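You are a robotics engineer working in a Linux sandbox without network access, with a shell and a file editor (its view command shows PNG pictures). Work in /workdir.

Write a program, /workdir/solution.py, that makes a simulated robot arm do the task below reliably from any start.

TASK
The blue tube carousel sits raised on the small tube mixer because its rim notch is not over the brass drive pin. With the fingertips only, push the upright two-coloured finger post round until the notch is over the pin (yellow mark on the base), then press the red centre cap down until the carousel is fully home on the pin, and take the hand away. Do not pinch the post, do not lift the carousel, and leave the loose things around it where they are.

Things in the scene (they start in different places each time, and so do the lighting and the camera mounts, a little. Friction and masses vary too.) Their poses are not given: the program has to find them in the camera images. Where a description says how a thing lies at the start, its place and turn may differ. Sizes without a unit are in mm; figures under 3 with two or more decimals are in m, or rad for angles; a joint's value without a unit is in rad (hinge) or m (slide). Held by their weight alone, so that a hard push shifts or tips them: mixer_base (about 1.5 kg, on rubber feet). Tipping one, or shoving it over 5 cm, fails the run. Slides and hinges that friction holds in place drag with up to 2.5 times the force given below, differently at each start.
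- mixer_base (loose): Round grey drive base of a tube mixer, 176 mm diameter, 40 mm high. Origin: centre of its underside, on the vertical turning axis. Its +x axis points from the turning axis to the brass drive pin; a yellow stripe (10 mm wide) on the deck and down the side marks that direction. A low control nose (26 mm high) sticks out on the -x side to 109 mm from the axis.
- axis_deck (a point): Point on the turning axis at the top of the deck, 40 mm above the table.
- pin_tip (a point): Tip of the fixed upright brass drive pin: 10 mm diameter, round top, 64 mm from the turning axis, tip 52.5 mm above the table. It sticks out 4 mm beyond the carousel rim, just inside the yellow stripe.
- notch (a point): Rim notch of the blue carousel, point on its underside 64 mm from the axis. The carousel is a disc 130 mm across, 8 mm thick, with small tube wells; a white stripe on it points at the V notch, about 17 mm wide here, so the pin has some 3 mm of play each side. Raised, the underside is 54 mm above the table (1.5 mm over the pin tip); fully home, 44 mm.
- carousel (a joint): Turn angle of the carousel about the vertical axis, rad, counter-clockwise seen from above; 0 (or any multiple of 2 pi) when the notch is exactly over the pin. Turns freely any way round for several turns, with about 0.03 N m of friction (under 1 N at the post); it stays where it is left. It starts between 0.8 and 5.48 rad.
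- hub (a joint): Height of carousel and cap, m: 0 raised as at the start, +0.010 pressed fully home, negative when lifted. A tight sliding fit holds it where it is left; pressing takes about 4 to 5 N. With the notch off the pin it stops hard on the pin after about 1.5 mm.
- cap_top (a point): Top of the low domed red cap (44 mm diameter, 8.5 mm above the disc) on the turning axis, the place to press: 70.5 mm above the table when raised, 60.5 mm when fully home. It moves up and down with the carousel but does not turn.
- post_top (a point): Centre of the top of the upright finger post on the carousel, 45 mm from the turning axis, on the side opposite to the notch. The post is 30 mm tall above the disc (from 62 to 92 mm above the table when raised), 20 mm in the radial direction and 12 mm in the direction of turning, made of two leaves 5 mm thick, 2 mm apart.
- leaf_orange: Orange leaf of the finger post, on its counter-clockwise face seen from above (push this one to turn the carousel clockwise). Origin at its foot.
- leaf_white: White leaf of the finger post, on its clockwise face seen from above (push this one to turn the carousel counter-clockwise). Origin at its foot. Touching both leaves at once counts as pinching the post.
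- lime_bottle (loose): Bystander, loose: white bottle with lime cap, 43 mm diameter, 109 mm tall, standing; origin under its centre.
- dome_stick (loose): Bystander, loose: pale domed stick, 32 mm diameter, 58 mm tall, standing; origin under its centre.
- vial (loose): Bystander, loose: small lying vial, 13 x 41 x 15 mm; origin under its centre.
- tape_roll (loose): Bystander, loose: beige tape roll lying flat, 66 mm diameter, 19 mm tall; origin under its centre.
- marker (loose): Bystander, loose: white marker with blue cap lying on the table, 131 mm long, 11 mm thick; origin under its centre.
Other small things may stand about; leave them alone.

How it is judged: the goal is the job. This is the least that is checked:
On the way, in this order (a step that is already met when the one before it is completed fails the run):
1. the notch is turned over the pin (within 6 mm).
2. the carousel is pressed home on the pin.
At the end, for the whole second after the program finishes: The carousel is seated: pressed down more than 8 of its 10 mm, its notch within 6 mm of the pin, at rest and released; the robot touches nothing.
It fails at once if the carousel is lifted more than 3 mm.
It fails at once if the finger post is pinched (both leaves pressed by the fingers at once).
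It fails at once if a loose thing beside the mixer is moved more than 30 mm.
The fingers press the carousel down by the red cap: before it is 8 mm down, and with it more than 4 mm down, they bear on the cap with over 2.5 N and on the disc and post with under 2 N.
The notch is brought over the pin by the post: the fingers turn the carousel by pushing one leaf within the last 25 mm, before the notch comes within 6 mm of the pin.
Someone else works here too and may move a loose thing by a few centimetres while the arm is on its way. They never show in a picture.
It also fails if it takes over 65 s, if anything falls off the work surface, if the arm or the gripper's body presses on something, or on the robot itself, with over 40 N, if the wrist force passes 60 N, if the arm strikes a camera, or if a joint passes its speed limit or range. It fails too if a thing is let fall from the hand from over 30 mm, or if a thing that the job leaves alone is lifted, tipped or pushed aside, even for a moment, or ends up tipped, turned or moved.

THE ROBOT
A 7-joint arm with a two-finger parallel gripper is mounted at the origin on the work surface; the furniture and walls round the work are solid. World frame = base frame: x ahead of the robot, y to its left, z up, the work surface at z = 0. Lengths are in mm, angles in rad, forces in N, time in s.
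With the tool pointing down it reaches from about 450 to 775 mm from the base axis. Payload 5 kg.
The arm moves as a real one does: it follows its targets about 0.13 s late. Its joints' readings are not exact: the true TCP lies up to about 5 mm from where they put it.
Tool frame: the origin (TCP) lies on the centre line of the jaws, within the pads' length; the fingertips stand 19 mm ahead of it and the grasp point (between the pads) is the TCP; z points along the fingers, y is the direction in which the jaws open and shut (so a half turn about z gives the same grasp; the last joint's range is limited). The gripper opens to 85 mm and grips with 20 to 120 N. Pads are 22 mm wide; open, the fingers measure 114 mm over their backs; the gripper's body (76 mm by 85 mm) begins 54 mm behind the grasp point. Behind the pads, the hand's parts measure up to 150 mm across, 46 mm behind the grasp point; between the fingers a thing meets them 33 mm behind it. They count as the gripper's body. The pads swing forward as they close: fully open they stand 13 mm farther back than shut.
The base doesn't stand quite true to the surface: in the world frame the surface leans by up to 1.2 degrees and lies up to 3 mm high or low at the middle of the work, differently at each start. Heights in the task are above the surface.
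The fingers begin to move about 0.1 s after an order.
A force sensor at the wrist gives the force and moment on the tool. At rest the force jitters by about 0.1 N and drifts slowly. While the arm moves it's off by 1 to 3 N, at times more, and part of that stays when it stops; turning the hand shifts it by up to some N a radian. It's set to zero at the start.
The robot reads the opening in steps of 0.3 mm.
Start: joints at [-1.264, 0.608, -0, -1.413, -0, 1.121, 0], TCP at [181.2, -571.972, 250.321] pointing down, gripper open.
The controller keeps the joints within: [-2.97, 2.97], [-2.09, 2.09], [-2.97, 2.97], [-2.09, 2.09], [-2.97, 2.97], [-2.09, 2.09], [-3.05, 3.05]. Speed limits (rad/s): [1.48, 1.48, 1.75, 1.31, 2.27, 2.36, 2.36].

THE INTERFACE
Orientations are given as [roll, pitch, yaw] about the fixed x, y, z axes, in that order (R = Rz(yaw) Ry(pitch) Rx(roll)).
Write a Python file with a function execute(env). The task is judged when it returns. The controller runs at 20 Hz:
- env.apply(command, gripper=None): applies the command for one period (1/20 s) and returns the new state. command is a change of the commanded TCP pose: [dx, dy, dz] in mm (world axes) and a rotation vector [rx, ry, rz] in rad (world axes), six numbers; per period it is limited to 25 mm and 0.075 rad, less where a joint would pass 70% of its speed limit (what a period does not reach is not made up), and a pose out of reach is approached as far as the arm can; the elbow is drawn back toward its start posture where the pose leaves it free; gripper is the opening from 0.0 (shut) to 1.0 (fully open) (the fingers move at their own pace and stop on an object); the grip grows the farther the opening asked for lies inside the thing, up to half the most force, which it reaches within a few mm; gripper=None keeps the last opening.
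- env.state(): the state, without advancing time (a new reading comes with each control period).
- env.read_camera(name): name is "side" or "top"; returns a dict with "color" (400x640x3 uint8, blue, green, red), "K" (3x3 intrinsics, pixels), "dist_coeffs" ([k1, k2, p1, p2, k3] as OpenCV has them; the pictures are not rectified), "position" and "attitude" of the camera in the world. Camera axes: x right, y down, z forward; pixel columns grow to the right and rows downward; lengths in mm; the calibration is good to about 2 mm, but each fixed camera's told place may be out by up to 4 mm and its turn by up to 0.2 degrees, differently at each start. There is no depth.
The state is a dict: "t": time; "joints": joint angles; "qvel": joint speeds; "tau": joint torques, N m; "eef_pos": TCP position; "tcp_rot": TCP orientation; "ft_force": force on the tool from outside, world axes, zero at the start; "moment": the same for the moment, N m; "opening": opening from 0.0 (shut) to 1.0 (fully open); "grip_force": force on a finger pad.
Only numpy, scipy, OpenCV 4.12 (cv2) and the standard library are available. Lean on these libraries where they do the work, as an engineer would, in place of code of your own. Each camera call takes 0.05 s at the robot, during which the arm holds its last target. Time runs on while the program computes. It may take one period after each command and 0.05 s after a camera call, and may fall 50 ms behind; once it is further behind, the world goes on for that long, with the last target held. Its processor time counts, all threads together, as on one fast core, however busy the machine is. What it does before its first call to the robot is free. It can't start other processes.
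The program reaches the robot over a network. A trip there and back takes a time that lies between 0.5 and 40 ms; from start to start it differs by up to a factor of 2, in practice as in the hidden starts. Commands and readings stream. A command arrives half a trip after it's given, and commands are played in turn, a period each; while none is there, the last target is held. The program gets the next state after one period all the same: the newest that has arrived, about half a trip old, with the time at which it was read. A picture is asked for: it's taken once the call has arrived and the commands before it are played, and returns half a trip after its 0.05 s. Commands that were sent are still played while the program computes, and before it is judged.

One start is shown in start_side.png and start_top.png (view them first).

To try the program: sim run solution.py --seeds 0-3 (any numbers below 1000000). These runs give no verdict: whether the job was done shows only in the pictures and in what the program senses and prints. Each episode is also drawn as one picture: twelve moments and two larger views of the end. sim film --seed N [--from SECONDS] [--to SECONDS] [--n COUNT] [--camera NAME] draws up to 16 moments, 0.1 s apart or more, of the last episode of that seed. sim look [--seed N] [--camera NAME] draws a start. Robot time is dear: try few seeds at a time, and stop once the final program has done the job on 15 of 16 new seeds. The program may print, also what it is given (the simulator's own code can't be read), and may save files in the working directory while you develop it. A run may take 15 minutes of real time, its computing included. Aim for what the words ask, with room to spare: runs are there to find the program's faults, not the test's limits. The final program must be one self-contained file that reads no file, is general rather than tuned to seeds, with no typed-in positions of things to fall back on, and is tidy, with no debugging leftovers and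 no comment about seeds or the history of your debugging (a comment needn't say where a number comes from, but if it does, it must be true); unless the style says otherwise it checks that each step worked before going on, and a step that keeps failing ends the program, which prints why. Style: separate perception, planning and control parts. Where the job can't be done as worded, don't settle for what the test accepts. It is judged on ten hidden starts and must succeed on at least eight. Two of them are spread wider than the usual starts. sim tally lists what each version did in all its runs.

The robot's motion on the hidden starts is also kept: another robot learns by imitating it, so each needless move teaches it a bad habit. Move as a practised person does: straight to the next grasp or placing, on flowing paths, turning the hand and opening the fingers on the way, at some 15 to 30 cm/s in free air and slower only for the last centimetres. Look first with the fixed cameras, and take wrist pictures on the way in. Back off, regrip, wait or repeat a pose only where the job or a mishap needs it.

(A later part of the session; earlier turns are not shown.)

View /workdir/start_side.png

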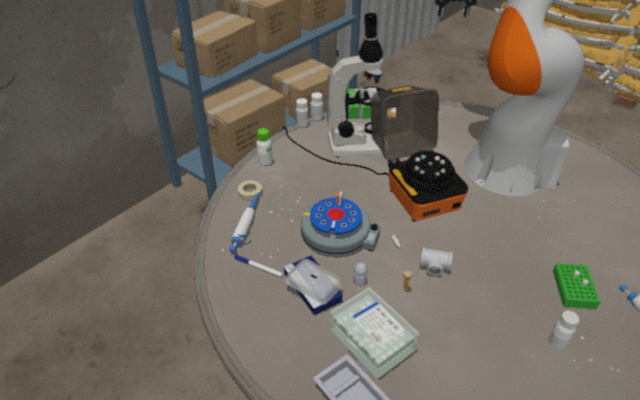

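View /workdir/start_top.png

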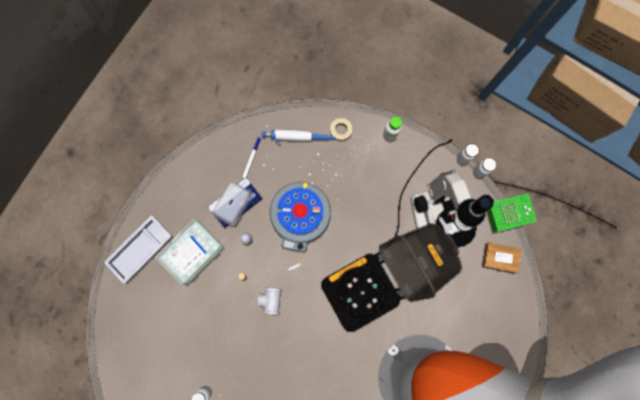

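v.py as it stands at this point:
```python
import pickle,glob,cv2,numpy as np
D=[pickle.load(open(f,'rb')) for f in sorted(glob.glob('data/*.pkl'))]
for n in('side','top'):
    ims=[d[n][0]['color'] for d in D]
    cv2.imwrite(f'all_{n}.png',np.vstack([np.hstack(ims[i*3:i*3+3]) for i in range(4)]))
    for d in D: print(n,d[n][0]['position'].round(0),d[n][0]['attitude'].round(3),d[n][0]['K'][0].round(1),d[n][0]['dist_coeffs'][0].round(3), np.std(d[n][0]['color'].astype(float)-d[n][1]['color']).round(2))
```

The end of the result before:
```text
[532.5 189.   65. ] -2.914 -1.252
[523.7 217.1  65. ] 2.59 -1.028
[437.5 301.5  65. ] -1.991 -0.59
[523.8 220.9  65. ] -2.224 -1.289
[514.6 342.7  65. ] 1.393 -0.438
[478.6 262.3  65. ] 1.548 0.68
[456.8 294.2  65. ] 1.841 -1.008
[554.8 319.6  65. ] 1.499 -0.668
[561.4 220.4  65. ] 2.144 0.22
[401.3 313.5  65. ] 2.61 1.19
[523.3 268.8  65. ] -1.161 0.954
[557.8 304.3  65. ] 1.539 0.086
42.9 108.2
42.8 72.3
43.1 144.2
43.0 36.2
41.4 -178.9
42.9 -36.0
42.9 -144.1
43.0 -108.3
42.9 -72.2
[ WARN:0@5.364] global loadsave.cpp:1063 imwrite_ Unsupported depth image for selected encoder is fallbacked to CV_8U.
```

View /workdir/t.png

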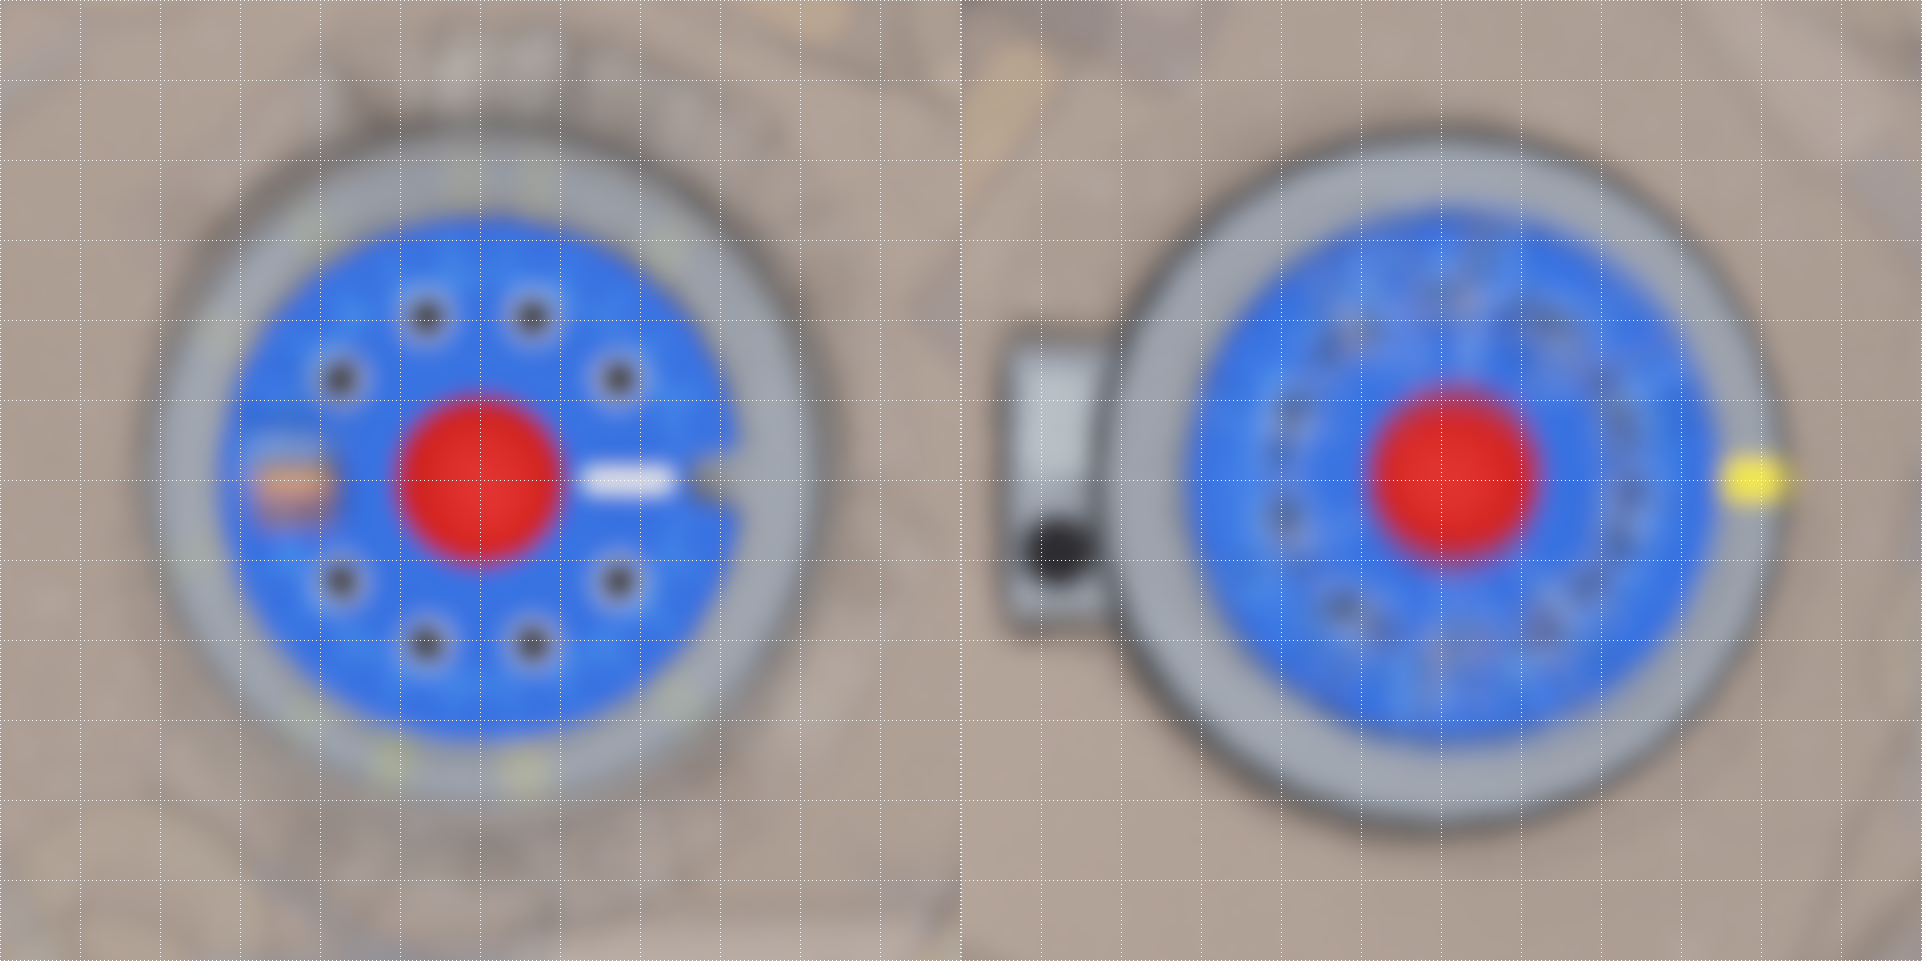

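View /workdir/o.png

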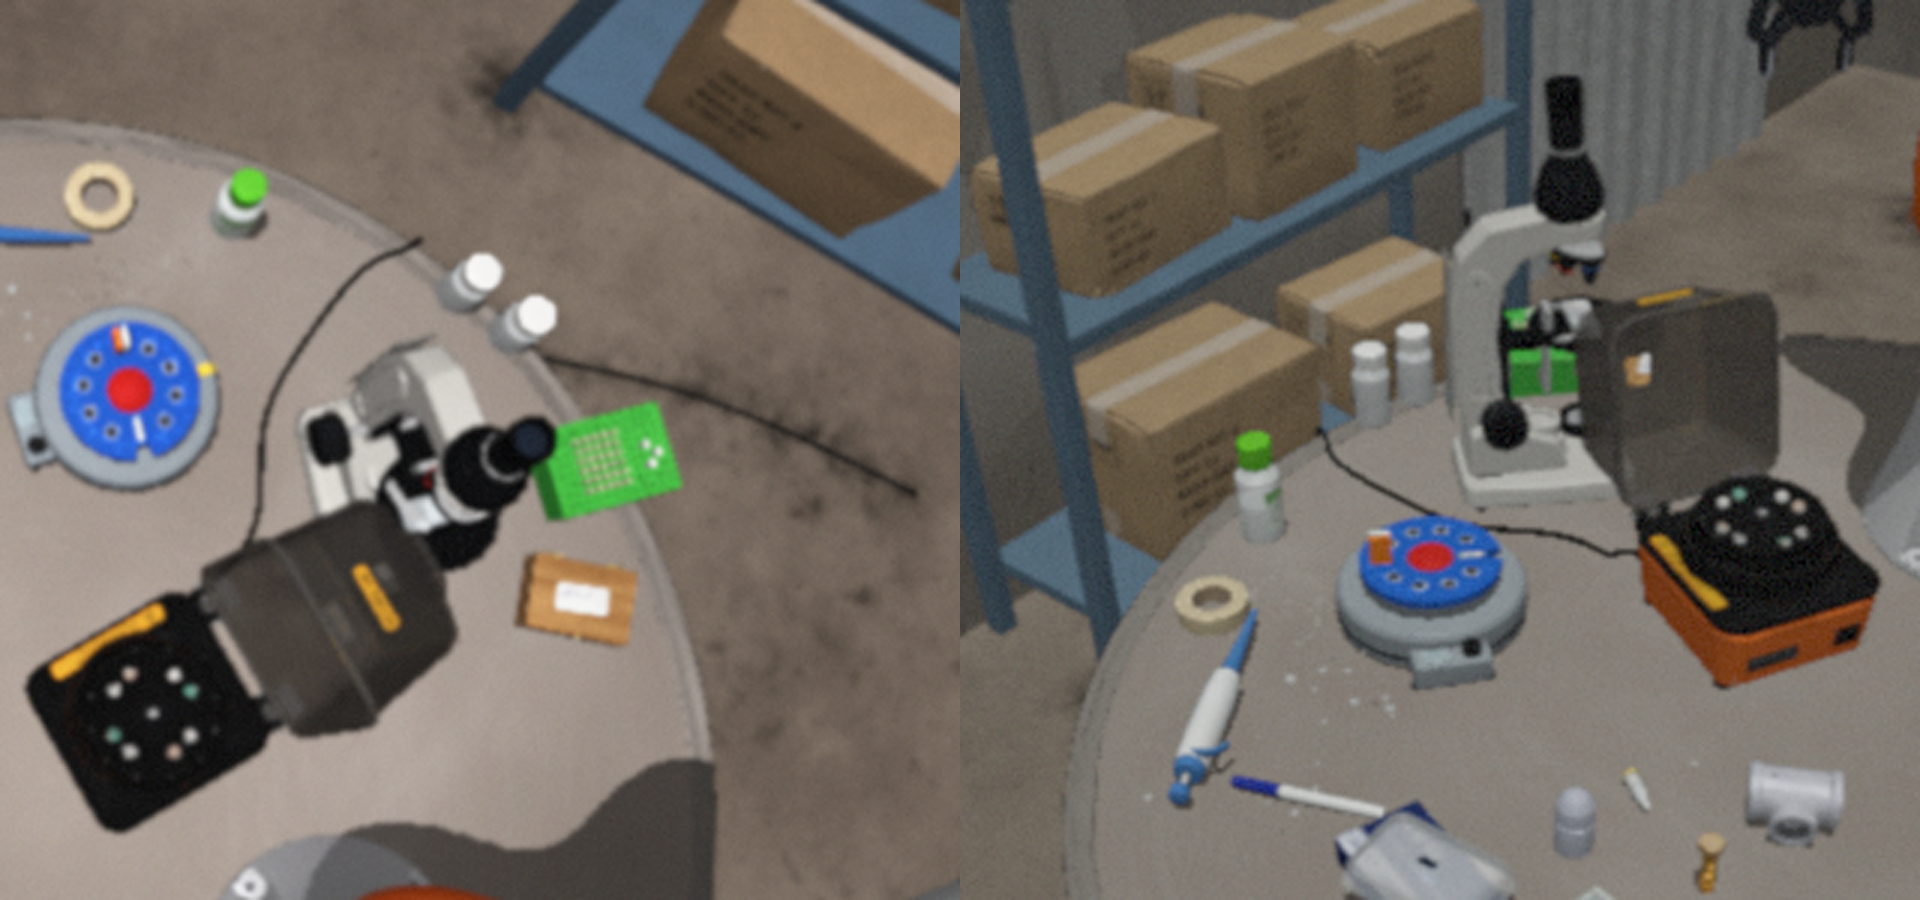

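```bash
cd /workdir; cat > solution.py <<'E'
"""Turn the mixer's carousel by its finger post until the notch is over the pin, then press it home.

The top camera gives the mixer's place and the turn that is needed. The side camera, which sees
under the hand, follows the carousel from then on. The shut fingertips do the pushing and pressing.
Lengths are in mm, angles in rad, forces in N, times in s. A hand pose is (x, y, z, yaw) of the
fingertips, the tool pointing straight down.
"""
from dataclasses import dataclass, replace

import cv2
import numpy as np
from scipy.interpolate import BPoly
from scipy.ndimage import map_coordinates
from scipy.optimize import least_squares
from scipy.spatial.transform import Rotation

cv2.setNumThreads(1)

# The mixer. Heights are above the table, with the carousel raised.
DECK_Z = 40.0
DISC_Z = 62.0
CAP_Z = 70.5
POST_Z = 92.0
STROKE = 10.0
DISC_RADIUS = 65.0
CAP_RADIUS = 22.0
PIN_ORBIT = 64.0
POST_ORBIT = 45.0
POST_HALF_SIZE = (10.0, 6.0)            # radial, tangential
WELL_ORBIT = 43.0
WELL_RADIUS = 6.5
WELL_ANGLES = np.radians([36, 72, 108, 144, -36, -72, -108, -144])

# The robot.
PERIOD = 0.05
TIP_AHEAD = 19.0                        # shut fingertips ahead of the TCP
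TIP_HALF_THICKNESS = 8.0                # shut fingertips, along the jaws' direction
HAND_OUTLINE = ((0, 11, 9), (20, 12, 14), (40, 16, 28), (65, 30, 60), (200, 45, 75))  # height, half x, half y


class StepFailed(Exception):
    """A step of the job did not work and cannot be put right."""


def wrap(angle):
    return (angle + np.pi) % (2 * np.pi) - np.pi


def turned(points, angle):
    """2D points turned counter-clockwise about the origin."""
    c, s = np.cos(angle), np.sin(angle)
    return np.asarray(points, float) @ np.array([[c, s], [-s, c]])


# ---------------------------------------------------------------------------------- perception

PATCH_REACH = 95                        # half side of the rectified patch round the mixer, 1 mm a pixel
SEARCH_CELL = 2.5
WORK_AREA = ((150.0, -800.0), (900.0, 800.0))
MIN_FIND_SCORE = 0.55
MIN_FIT_SCORE = 0.6


def square_grid(reach, step=1.0):
    """Points (x, y) of a square grid about the origin; x runs along the rows."""
    ticks = np.arange(-reach, reach + step / 2, step)
    return np.stack(np.meshgrid(ticks, ticks), axis=-1)


def disc_pattern(points):
    """The carousel's top, notch towards +x: 1 where blue, -1 on the red cap, 0 elsewhere."""
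    x, y = points[..., 0], points[..., 1]
    radius = np.hypot(x, y)
    blue = radius < DISC_RADIUS
    blue &= ~((np.abs(x - 37) < 12) & (np.abs(y) < 3.5))            # white stripe
    blue &= ~((x > 52) & (np.abs(y) < 3 + 0.45 * (x - 52)))         # notch
    for angle in WELL_ANGLES:
        blue &= np.hypot(x - WELL_ORBIT * np.cos(angle), y - WELL_ORBIT * np.sin(angle)) > WELL_RADIUS
    return np.where(radius < CAP_RADIUS, -1, blue).astype(np.float32)


def box_corners(centre, yaw, half_size, z):
    """The four corners of a level rectangle, as 3D points."""
    corners = np.array([(1, 1), (1, -1), (-1, -1), (-1, 1)]) * half_size
    return np.column_stack([centre + turned(corners, yaw), np.full(4, z)])


def blueness(image):
    """Blue against red, whatever the brightness: positive for blue, 0 for grey, negative for red."""
    blue, red = image[..., 0].astype(np.float32), image[..., 2].astype(np.float32)
    return (blue - red) / (blue + red + 20)


PATCH = square_grid(PATCH_REACH)
PATTERN = cv2.GaussianBlur(disc_pattern(PATCH), (0, 0), 2.2)
_RADIUS = np.linalg.norm(PATCH, axis=-1)
_MARKED = (_RADIUS > 26) & (_RADIUS < 55) & (PATCH % 2 == 0).all(axis=-1)
MARK_POINTS, MARK_VALUES = PATCH[_MARKED], PATTERN[_MARKED]     # the ring with the wells and the stripe
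_SEARCH_RADIUS = np.linalg.norm(square_grid(75, SEARCH_CELL), axis=-1)
BULLSEYE = np.select([_SEARCH_RADIUS < CAP_RADIUS, _SEARCH_RADIUS < DISC_RADIUS], [-1, 1]).astype(np.float32)


@dataclass(frozen=True)
class Disc:
    """The carousel's top face as one camera sees it."""
    centre: np.ndarray
    angle: float                        # world direction of the notch
    z: float = DISC_Z
    slope: tuple = (0.0, 0.0)           # rise of the face along x and y


class Picture:
    """One camera frame with its geometry."""

    def __init__(self, frame):
        self.color = frame["color"]
        self.K = np.asarray(frame["K"], float)
        self.distortion = np.asarray(frame["dist_coeffs"], float)
        self.position = np.asarray(frame["position"], float)
        to_camera = Rotation.from_euler("xyz", frame["attitude"]).inv()
        self.rvec, self.tvec = to_camera.as_rotvec(), -to_camera.apply(self.position)

    def rectified(self, corner, shape, cell, z):
        """The level plane at height z, from `corner` on, as `shape` (rows along y) cells."""
        knot_spacing = 8
        rows, cols = (np.arange(n // knot_spacing + 2) * knot_spacing for n in shape)
        x, y = np.meshgrid(corner[0] + cols * cell, corner[1] + rows * cell)
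        knots = np.stack([x, y, np.full_like(x, z)], axis=-1)
        pixels = cv2.projectPoints(knots.reshape(-1, 3), self.rvec, self.tvec, self.K, self.distortion)[0]
        pixels = pixels.reshape(*x.shape, 2).astype(np.float32)
        spread = np.diag([knot_spacing, knot_spacing, 1.0])[:2]
        pixels = cv2.warpAffine(pixels, spread, shape[::-1], flags=cv2.INTER_LINEAR)
        return cv2.remap(self.color, pixels, None, cv2.INTER_CUBIC)

    def patch(self, centre, z):
        return self.rectified(centre - PATCH_REACH, PATCH.shape[:2], 1.0, z)

    def parallax(self, centre, z):
        """How far a point near `centre` seems to shift in the plane z for each mm it stands above it."""
        return (centre - self.position[:2]) / (self.position[2] - z)

    def covered(self, solids, centre, z):
        """Mask of the patch that lies behind the convex solids, each given by its corners."""
        mask = np.zeros(PATCH.shape[:2], np.uint8)
        for corners in solids:
            rays = corners - self.position
            on_plane = self.position[:2] + rays[:, :2] * (z - self.position[2]) / rays[:, 2:]
            outline = cv2.convexHull(np.round(on_plane - centre + PATCH_REACH).astype(np.int32))
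            cv2.fillConvexPoly(mask, outline, 1)
        return mask.astype(bool)


def post_solid(disc, margin=0.0):
    foot = disc.centre + turned((-POST_ORBIT, 0), disc.angle)
    half_size = np.add(POST_HALF_SIZE, margin)
    return np.vstack([box_corners(foot, disc.angle, half_size, z)
                      for z in (disc.z, disc.z + POST_Z - DISC_Z)])


def hand_solids(pose, margin=8.0):
    slices = [box_corners(pose[:2], pose[3], (x + margin, y + margin), pose[2] + height)
              for height, x, y in HAND_OUTLINE]
    return [np.vstack(pair) for pair in zip(slices, slices[1:])]


def search_centre(picture, low, high):
    """Rough centre of the blue disc with the red middle, within the rectangle low..high."""
    border = BULLSEYE.shape[0] // 2 * SEARCH_CELL
    cols, rows = ((np.subtract(high, low) + 2 * border) / SEARCH_CELL).astype(int) + 1
    plane = blueness(picture.rectified(np.subtract(low, border), (rows, cols), SEARCH_CELL, DISC_Z))
    _, score, _, cell = cv2.minMaxLoc(cv2.matchTemplate(plane, BULLSEYE, cv2.TM_CCOEFF_NORMED))
    return low + np.multiply(cell, SEARCH_CELL) if score > MIN_FIND_SCORE else None


def search_angle(picture, disc, hand):
    """Rough direction of the notch: the turn at which pattern and post look most like the picture."""
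    seen = np.maximum(blueness(picture.patch(disc.centre, disc.z)), 0)
    usable = (_RADIUS > 26) & (_RADIUS < 62) & ~picture.covered(hand_solids(hand), disc.centre, disc.z)
    seen = seen[usable]

    def likeness(angle):
        turn = cv2.getRotationMatrix2D((PATCH_REACH, PATCH_REACH), -np.degrees(angle), 1)
        expected = cv2.warpAffine(PATTERN, turn, PATTERN.shape, flags=cv2.INTER_NEAREST)
        expected[picture.covered([post_solid(replace(disc, angle=angle))], disc.centre, disc.z)] = 0
        return cv2.matchTemplate(seen, expected[usable], cv2.TM_CCOEFF_NORMED).item()

    return max(np.radians(np.arange(0, 360, 6)), key=likeness)


def fit_disc(picture, guess, hand, free):
    """Refine the `free` fields of `guess` on the wells and the stripe in view; None if they don't match."""
    seen = blueness(picture.patch(guess.centre, guess.z))
    hidden = picture.covered([post_solid(guess, 5.0), *hand_solids(hand)], guess.centre, guess.z)
    cols, rows = np.round(turned(MARK_POINTS, guess.angle) + PATCH_REACH).astype(int).T
    in_view = ~hidden[rows, cols]
    if in_view.mean() < 0.25:
        return None
    points, values = MARK_POINTS[in_view], MARK_VALUES[in_view]
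    parallax = picture.parallax(guess.centre, guess.z)
    units = {"centre": np.ones(2), "angle": np.array(0.02), "z": np.array(1.0), "slope": np.full(2, 0.02)}
    splits = np.cumsum([units[name].size for name in free])

    def moved(x):
        steps = zip(free, np.split(x, splits))
        return replace(guess, **{name: getattr(guess, name) + units[name] * step.reshape(units[name].shape)
                                 for name, step in steps})

    def sampled(disc):
        arms = turned(points, disc.angle)
        rise = disc.z - guess.z + arms @ disc.slope
        spots = disc.centre - guess.centre + arms + np.outer(rise, parallax) + PATCH_REACH
        return map_coordinates(seen, spots.T[::-1], order=1)

    blue = max(np.percentile(sampled(guess), 70), 0.1)

    def misfit(x):
        return sampled(moved(x)) / blue - values

    fit = least_squares(misfit, np.zeros(splits[-1]), loss="soft_l1", f_scale=0.2, xtol=1e-2, max_nfev=15)
    disc = moved(fit.x)
    return disc if np.corrcoef(sampled(disc), values)[0, 1] > MIN_FIT_SCORE else None


def find_disc(picture, low, high, hand, slope=(0.0, 0.0)):
    """The raised carousel, its centre anywhere in the rectangle low..high; None if it is not seen."""
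    centre = search_centre(picture, low, high)
    if centre is None:
        return None
    rough = Disc(centre, 0.0, slope=slope)
    rough = replace(rough, angle=search_angle(picture, rough, hand))
    return fit_disc(picture, rough, hand, ("centre", "angle"))


def find_pin_direction(picture, centre):
    """World direction from the axis to the yellow mark on the deck; None if it is not seen."""
    blue, green, red = cv2.split(picture.patch(centre, DECK_Z).astype(np.float32))
    yellow = (np.minimum(green, red) - blue) * ((_RADIUS > 68) & (_RADIUS < 85))
    _, peak, _, (col, row) = cv2.minMaxLoc(cv2.GaussianBlur(yellow, (0, 0), 2))
    if peak < 30:
        return None
    near = np.linalg.norm(PATCH - PATCH[row, col], axis=-1) < 14
    x, y = np.average(PATCH[near], axis=0, weights=np.maximum(yellow[near] - 0.3 * peak, 0))
    return np.arctan2(y, x)


def fuse_centres(sightings):
    """The point (x, y) nearest to the cameras' lines of sight, at about the disc's height."""
    height_weight = 1.5
    rows, targets = [[(0, 0, height_weight)]], [[height_weight * DISC_Z]]
    for picture, disc in sightings:
        ray = np.append(disc.centre, disc.z) - picture.position
        across = np.eye(3) - np.outer(ray, ray) / (ray @ ray)
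        rows.append(across)
        targets.append(across @ picture.position)
    return np.linalg.lstsq(np.vstack(rows), np.concatenate(targets), rcond=None)[0][:2]


class MixerTracker:
    """What the cameras know of the mixer: axis, pin direction, carousel turn and depth."""

    TRIES = 3
    SHIFT_REACH = 90.0

    def __init__(self, take_picture):
        """`take_picture(name)` returns a camera frame and the hand's pose at that time."""
        self._take_picture = take_picture
        top, from_above, self.pin_direction = self._look("top", self._survey, "the mixer and its yellow mark")
        side, self._disc = self._look("side", lambda *view: self._calibrate(*view, from_above), "the carousel")
        self._side_offset = fuse_centres([(top, from_above), (side, self._disc)]) - self._disc.centre
        self.hand = None

    @property
    def axis(self):
        return self._disc.centre + self._side_offset

    @property
    def post_direction(self):
        return self._disc.angle + np.pi

    @property
    def turn_left(self):
        """The shortest counter-clockwise turn that brings the notch over the pin."""
        return wrap(self.pin_direction - self._disc.angle)

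    @property
    def depth(self):
        return DISC_Z - self._disc.z

    def relocate(self):
        """Find the untouched mixer again; if it was moved, base and carousel have turned as one."""
        old = self._disc
        low, high = old.centre - self.SHIFT_REACH, old.centre + self.SHIFT_REACH
        self._disc = self._look("side", lambda picture, hand: find_disc(picture, low, high, hand, old.slope),
                                "the carousel")
        self.pin_direction += wrap(self._disc.angle - old.angle)

    def measure_turn(self, post_direction):
        """Measure the carousel's turn, the post being near `post_direction`."""
        def measure(picture, hand):
            guess = replace(self._disc, angle=post_direction - np.pi)
            guess = replace(guess, angle=search_angle(picture, guess, hand))
            return fit_disc(picture, guess, hand, ("angle",))
        self._disc = self._look("side", measure, "the carousel's turn")

    def measure_depth(self):
        """Measure how far the carousel is down, and its turn."""
        def measure(picture, hand):
            fits = (fit_disc(picture, replace(self._disc, z=DISC_Z - depth), hand, ("z", "angle"))
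                    for depth in (STROKE, 0.0, STROKE / 2))
            return next((disc for disc in fits if disc is not None), None)
        self._disc = self._look("side", measure, "the carousel's height")

    def _look(self, camera, measure, what):
        for _ in range(self.TRIES):
            frame, self.hand = self._take_picture(camera)
            found = measure(Picture(frame), self.hand)
            if found is not None:
                return found
        raise StepFailed(f"the {camera} camera cannot make out {what}")

    @staticmethod
    def _survey(picture, hand):
        disc = find_disc(picture, *WORK_AREA, hand)
        pin_direction = None if disc is None else find_pin_direction(picture, disc.centre)
        return None if pin_direction is None else (picture, disc, pin_direction)

    @staticmethod
    def _calibrate(picture, hand, from_above):
        """The table's lean skews the side view: find the slope with which it agrees with the top view."""
        disc = find_disc(picture, from_above.centre - 40, from_above.centre + 40, hand)
        if disc is None or abs(wrap(disc.angle - from_above.angle)) > 0.1:
            return None
        disc = fit_disc(picture, replace(disc, angle=from_above.angle), hand, ("centre", "slope"))
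        return None if disc is None else (picture, disc)
E
cat > tp.py <<'E'
import pickle,glob,time,numpy as np, solution as S
D=[pickle.load(open(f,'rb')) for f in sorted(glob.glob('data/*.pkl'))]
oc=np.corrcoef; sc=[]
def cc(*a): r=oc(*a); sc.append(round(float(r[0,1]),2)); return r
np.corrcoef=cc
om=S.cv2.minMaxLoc
def mm(a): r=om(a); sc.append(round(r[1],2)); return r
S.cv2.minMaxLoc=mm
hand=np.array([181,-572,231,-1.26])
for d in D:
  for k in range(2):
    sc.clear()
    t=time.process_time()
    m=S.MixerTracker(lambda n:(d[n][k],hand)); t1=time.process_time()
    s=f"{m.axis.round(1)} pin {m.pin_direction:.3f} left {m.turn_left:.3f} slope {np.degrees(m._disc.slope).round(1)} off {m._side_offset.round(1)}"
    m._take_picture=lambda n:(d[n][2],hand)
    a=m._disc.angle; m.relocate(); t2=time.process_time(); m.measure_depth()
    print(s,f"d {S.wrap(m._disc.angle-a):.3f} {m.depth:.1f} t {t1-t:.3f} {t2-t1:.3f}",sc)
E
OMP_NUM_THREADS=1 python tp.py
```

```text
[530.6 190.1] pin -1.257 left 1.674 slope [0.  0.1] off [ 3.4 -6.5] d 0.005 -0.1 t 2.743 1.341 [0.86, 0.95, 134.96, 0.68, 0.89, 0.89, 0.68, 0.89, 0.89]
[530.6 190.1] pin -1.257 left 1.674 slope [-0.   0.1] off [ 3.4 -6.5] d 0.004 -0.1 t 2.672 1.333 [0.86, 0.95, 135.07, 0.68, 0.89, 0.89, 0.68, 0.89, 0.89]
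[525.3 219.4] pin -1.025 left 2.678 slope [1.  0.5] off [-0.2 -9.2] d -0.002 -0.1 t 2.652 1.277 [0.85, 0.94, 122.28, 0.76, 0.89, 0.89, 0.76, 0.89, 0.89]
[525.3 219.4] pin -1.025 left 2.678 slope [0.9 0.5] off [-0.2 -9.2] d -0.004 -0.1 t 2.631 1.301 [0.85, 0.94, 122.12, 0.76, 0.89, 0.89, 0.76, 0.89, 0.89]
[438. 302.] pin -0.591 left 1.414 slope [ 0.9 -0.5] off [ 0.1 -2.1] d -0.003 -0.1 t 2.518 1.241 [0.86, 0.94, 123.91, 0.76, 0.92, 0.92, 0.76, 0.92, 0.92]
[438. 302.] pin -0.591 left 1.414 slope [ 0.9 -0.5] off [ 0.1 -2.1] d -0.002 -0.2 t 2.613 1.353 [0.86, 0.94, 123.61, 0.76, 0.92, 0.92, 0.76, 0.92, 0.92]
[524.8 219.5] pin -1.293 left 0.938 slope [-0.3 -0.6] off [-1.3  5.6] d -0.003 -0.1 t 2.771 1.465 [0.84, 0.96, 140.67, 0.69, 0.92, 0.92, 0.69, 0.92, 0.91]
[524.8 219.5] pin -1.293 left 0.938 slope [-0.3 -0.6] off [-1.3  5.6] d -0.004 -0.1 t 2.890 1.416 [0.84, 0.96, 140.21, 0.68, 0.92, 0.92, 0.69, 0.92, 0.91]
[517.6 342.7] pin -0.442 left -1.849 slope [-0.7 -0.3] off [-2.6  0.8] d 0.005 -0.1 t 2.828 1.428 [0.89, 0.95, 136.28, 0.85, 0.95, 0.95, 0.85, 0.95, 0.94]
[517.6 342.7] pin -0.442 left -1.849 slope [-0.7 -0.4] off [-2.6  0.8] d 0.005 -0.1 t 2.826 1.382 [0.89, 0.95, 135.65, 0.85, 0.95, 0.95, 0.85, 0.95, 0.94]
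[479.8 262.6] pin 0.685 left -0.883 slope [-0.2  0.6] off [-0.7 -0.9] d 0.002 -0.2 t 2.739 1.372 [0.88, 0.96, 130.4, 0.84, 0.91, 0.91, 0.84, 0.91, 0.91]
[479.8 262.5] pin 0.685 left -0.883 slope [-0.2  0.5] off [-0.7 -0.9] d 0.002 -0.2 t 2.793 1.353 [0.88, 0.96, 130.9, 0.84, 0.91, 0.91, 0.84, 0.91, 0.91]
[456.6 294.3] pin -1.013 left -2.866 slope [-0.1 -1.3] off [0.5 0.3] d -0.003 -0.1 t 2.691 1.364 [0.87, 0.97, 93.81, 0.81, 0.92, 0.92, 0.81, 0.92, 0.92]
[456.6 294.3] pin -1.013 left -2.866 slope [-0.1 -1.4] off [0.5 0.3] d -0.003 -0.1 t 2.774 1.380 [0.87, 0.97, 93.58, 0.81, 0.92, 0.92, 0.81, 0.92, 0.92]
[554.6 318.9] pin -0.674 left -2.199 slope [0.7 0.1] off [0.3 2.2] d -0.004 -0.1 t 2.748 1.368 [0.88, 0.95, 129.14, 0.83, 0.93, 0.93, 0.83, 0.93, 0.93]
[554.6 318.9] pin -0.674 left -2.199 slope [0.7 0. ] off [0.3 2.2] d -0.005 -0.1 t 2.744 1.381 [0.88, 0.95, 129.35, 0.83, 0.93, 0.93, 0.83, 0.93, 0.93]
[561.6 217.9] pin 0.227 left -1.927 slope [-0.5 -1.3] off [-0.6  7.3] d 0.005 -0.2 t 2.782 1.402 [0.89, 0.96, 136.61, 0.81, 0.94, 0.94, 0.81, 0.94, 0.94]
[561.7 217.9] pin 0.227 left -1.927 slope [-0.5 -1.2] off [-0.7  7.3] d 0.005 -0.2 t 2.725 1.377 [0.89, 0.96, 136.96, 0.81, 0.94, 0.94, 0.81, 0.94, 0.94]
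[407.5 313.9] pin 1.189 left -1.408 slope [ 0.3 -0.4] off [-6.2 -2.1] d 0.002 -0.1 t 2.779 1.390 [0.86, 0.96, 142.89, 0.74, 0.95, 0.95, 0.73, 0.95, 0.95]
[407.5 313.9] pin 1.189 left -1.408 slope [ 0.3 -0.4] off [-6.2 -2. ] d 0.002 -0.1 t 2.807 1.372 [0.86, 0.95, 143.2, 0.74, 0.95, 0.95, 0.73, 0.95, 0.94]
[522.2 271.4] pin 0.958 left 2.130 slope [-1.4  0.1] off [ 2.4 -8.5] d 0.002 -0.2 t 2.766 1.421 [0.84, 0.95, 130.14, 0.82, 0.93, 0.94, 0.81, 0.94, 0.94]
[522.1 271.3] pin 0.958 left 2.130 slope [-1.4  0. ] off [ 2.4 -8.5] d 0.002 -0.2 t 2.813 1.380 [0.84, 0.95, 130.27, 0.82, 0.94, 0.94, 0.81, 0.94, 0.94]
[558.2 305.6] pin 0.083 left -1.477 slope [-0.8  0.6] off [ 0.6 -3.3] d -0.002 -0.1 t 2.756 1.361 [0.87, 0.94, 130.42, 0.84, 0.93, 0.93, 0.84, 0.93, 0.93]
[558.2 305.6] pin 0.083 left -1.477 slope [-0.8  0.6] off [ 0.7 -3.4] d -0.002 -0.1 t 2.723 1.358 [0.87, 0.94, 130.77, 0.84, 0.93, 0.94, 0.84, 0.93, 0.93]
```

```bash
cd /workdir; python - <<'E'
s=open('solution.py').read()
old=s[s.index('def search_angle'):s.index('def fit_disc')]
new='''def search_angle(picture, disc, hand, candidates):
    """Rough direction of the notch: the candidate at which pattern and post look most like the picture."""
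    usable = RING & ~picture.covered(hand_solids(hand), disc.centre, disc.z)
    cells = np.nonzero(usable)
    points, seen = PATCH[cells], np.maximum(blueness(picture.patch(disc.centre, disc.z))[cells], 0)

    def likeness(angle):
        post = picture.covered([post_solid(replace(disc, angle=angle))], disc.centre, disc.z)
        return np.corrcoef(seen, PATTERN[patch_cells(turned(points, -angle))] * ~post[cells])[0, 1]

    return max(candidates, key=likeness)


'''
s=s.replace(old,new)
s=s.replace('''    cols, rows = np.round(turned(MARK_POINTS, guess.angle) + PATCH_REACH).astype(int).T
    in_view = ~hidden[rows, cols]
''','''    in_view = ~hidden[patch_cells(turned(MARK_POINTS, guess.angle))]
''')
s=s.replace('''def disc_pattern(''','''def patch_cells(points):
    """Rows and columns of the patch at the points (x, y)."""
    return tuple(np.round(points + PATCH_REACH).astype(int).T[::-1])


def disc_pattern(''')
s=s.replace('''_MARKED = (_RADIUS > 26) & (_RADIUS < 55) & (PATCH % 2 == 0).all(axis=-1)
''','''RING = (_RADIUS > 26) & (_RADIUS < 62) & (PATCH % 2 == 0).all(axis=-1)
_MARKED = RING & (_RADIUS < 55)
''')
s=s.replace("search_angle(picture, rough, hand))","search_angle(picture, rough, hand, np.radians(np.arange(0, 360, 6))))")
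s=s.replace('''            guess = replace(self._disc, angle=post_direction - np.pi)
            guess = replace(guess, angle=search_angle(picture, guess, hand))
''','''            candidates = post_direction - np.pi + np.linspace(-0.6, 0.6, 13)
            guess = replace(self._disc, angle=search_angle(picture, self._disc, hand, candidates))
''')
s=s.replace("cv2.matchTemplate(plane, BULLSEYE,","cv2.matchTemplate(np.maximum(plane, -0.2), BULLSEYE,")
s=s.replace("[-1, 1]).astype(np.float32)","[-0.3, 1]).astype(np.float32)")
open('solution.py','w').write(s)
E
sed -i 's/^np.corrcoef=cc//; s/def mm(a): .*/def mm(a):\n    r=om(a); b=a.copy(); S.cv2.circle(b,r[3],25,0,-1); sc.append((round(r[1],2),round(float(b.max()),2))); return r/; s/range(2)/range(1)/' tp.py; OMP_NUM_THREADS=1 python tp.py
```

```text
[530.5 190.1] pin -1.257 left 1.674 slope [0.  0.1] off [ 3.4 -6.5] d 0.005 -0.1 t 0.050 0.014 [(0.85, 0.44), (134.96, 0.0), (0.7, 0.0), (0.71, 0.26)]
[525.3 219.4] pin -1.025 left 2.678 slope [1.  0.5] off [-0.2 -9.2] d -0.002 -0.1 t 0.045 0.014 [(0.84, 0.48), (122.34, 0.0), (0.77, 0.11), (0.77, 0.24)]
[438. 302.] pin -0.591 left 1.414 slope [ 0.9 -0.5] off [ 0.1 -2.1] d -0.003 -0.1 t 0.046 0.014 [(0.85, 0.46), (123.91, 0.0), (0.74, 0.0), (0.74, 0.32)]
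[524.8 219.5] pin -1.293 left 0.938 slope [-0.3 -0.6] off [-1.3  5.6] d -0.003 -0.1 t 0.044 0.014 [(0.84, 0.43), (140.72, 0.35), (0.69, 0.0), (0.69, 0.3)]
[517.6 342.7] pin -0.442 left -1.849 slope [-0.7 -0.3] off [-2.6  0.8] d 0.005 -0.1 t 0.045 0.015 [(0.88, 0.42), (136.28, 0.0), (0.83, 0.0), (0.83, 0.31)]
[479.8 262.6] pin 0.685 left -0.883 slope [-0.2  0.5] off [-0.7 -0.9] d 0.001 -0.2 t 0.045 0.014 [(0.87, 0.42), (130.4, 0.01), (0.83, 0.0), (0.83, 0.24)]
[456.6 294.3] pin -1.013 left -2.866 slope [-0.1 -1.3] off [0.5 0.3] d -0.003 -0.1 t 0.047 0.015 [(0.85, 0.5), (93.81, 0.0), (0.78, 0.0), (0.79, 0.29)]
[554.6 318.9] pin -0.674 left -2.199 slope [0.7 0.1] off [0.3 2.2] d -0.004 -0.1 t 0.047 0.014 [(0.86, 0.47), (129.14, 0.0), (0.8, 0.0), (0.81, 0.27)]
[561.6 217.9] pin 0.227 left -1.927 slope [-0.5 -1.3] off [-0.6  7.3] d 0.005 -0.2 t 0.047 0.014 [(0.87, 0.47), (136.61, 2.24), (0.8, 0.0), (0.79, 0.27)]
[407.5 313.9] pin 1.189 left -1.408 slope [ 0.3 -0.4] off [-6.2 -2.1] d 0.002 -0.1 t 0.046 0.015 [(0.85, 0.43), (142.89, 0.0), (0.74, 0.11), (0.74, 0.25)]
[522.2 271.4] pin 0.958 left 2.130 slope [-1.4  0.1] off [ 2.4 -8.5] d 0.002 -0.2 t 0.046 0.014 [(0.84, 0.48), (130.14, 0.0), (0.8, 0.08), (0.8, 0.26)]
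[558.2 305.6] pin 0.083 left -1.477 slope [-0.8  0.6] off [ 0.6 -3.3] d -0.002 -0.1 t 0.044 0.014 [(0.85, 0.44), (130.42, 0.0), (0.83, 0.0), (0.83, 0.31)]
```

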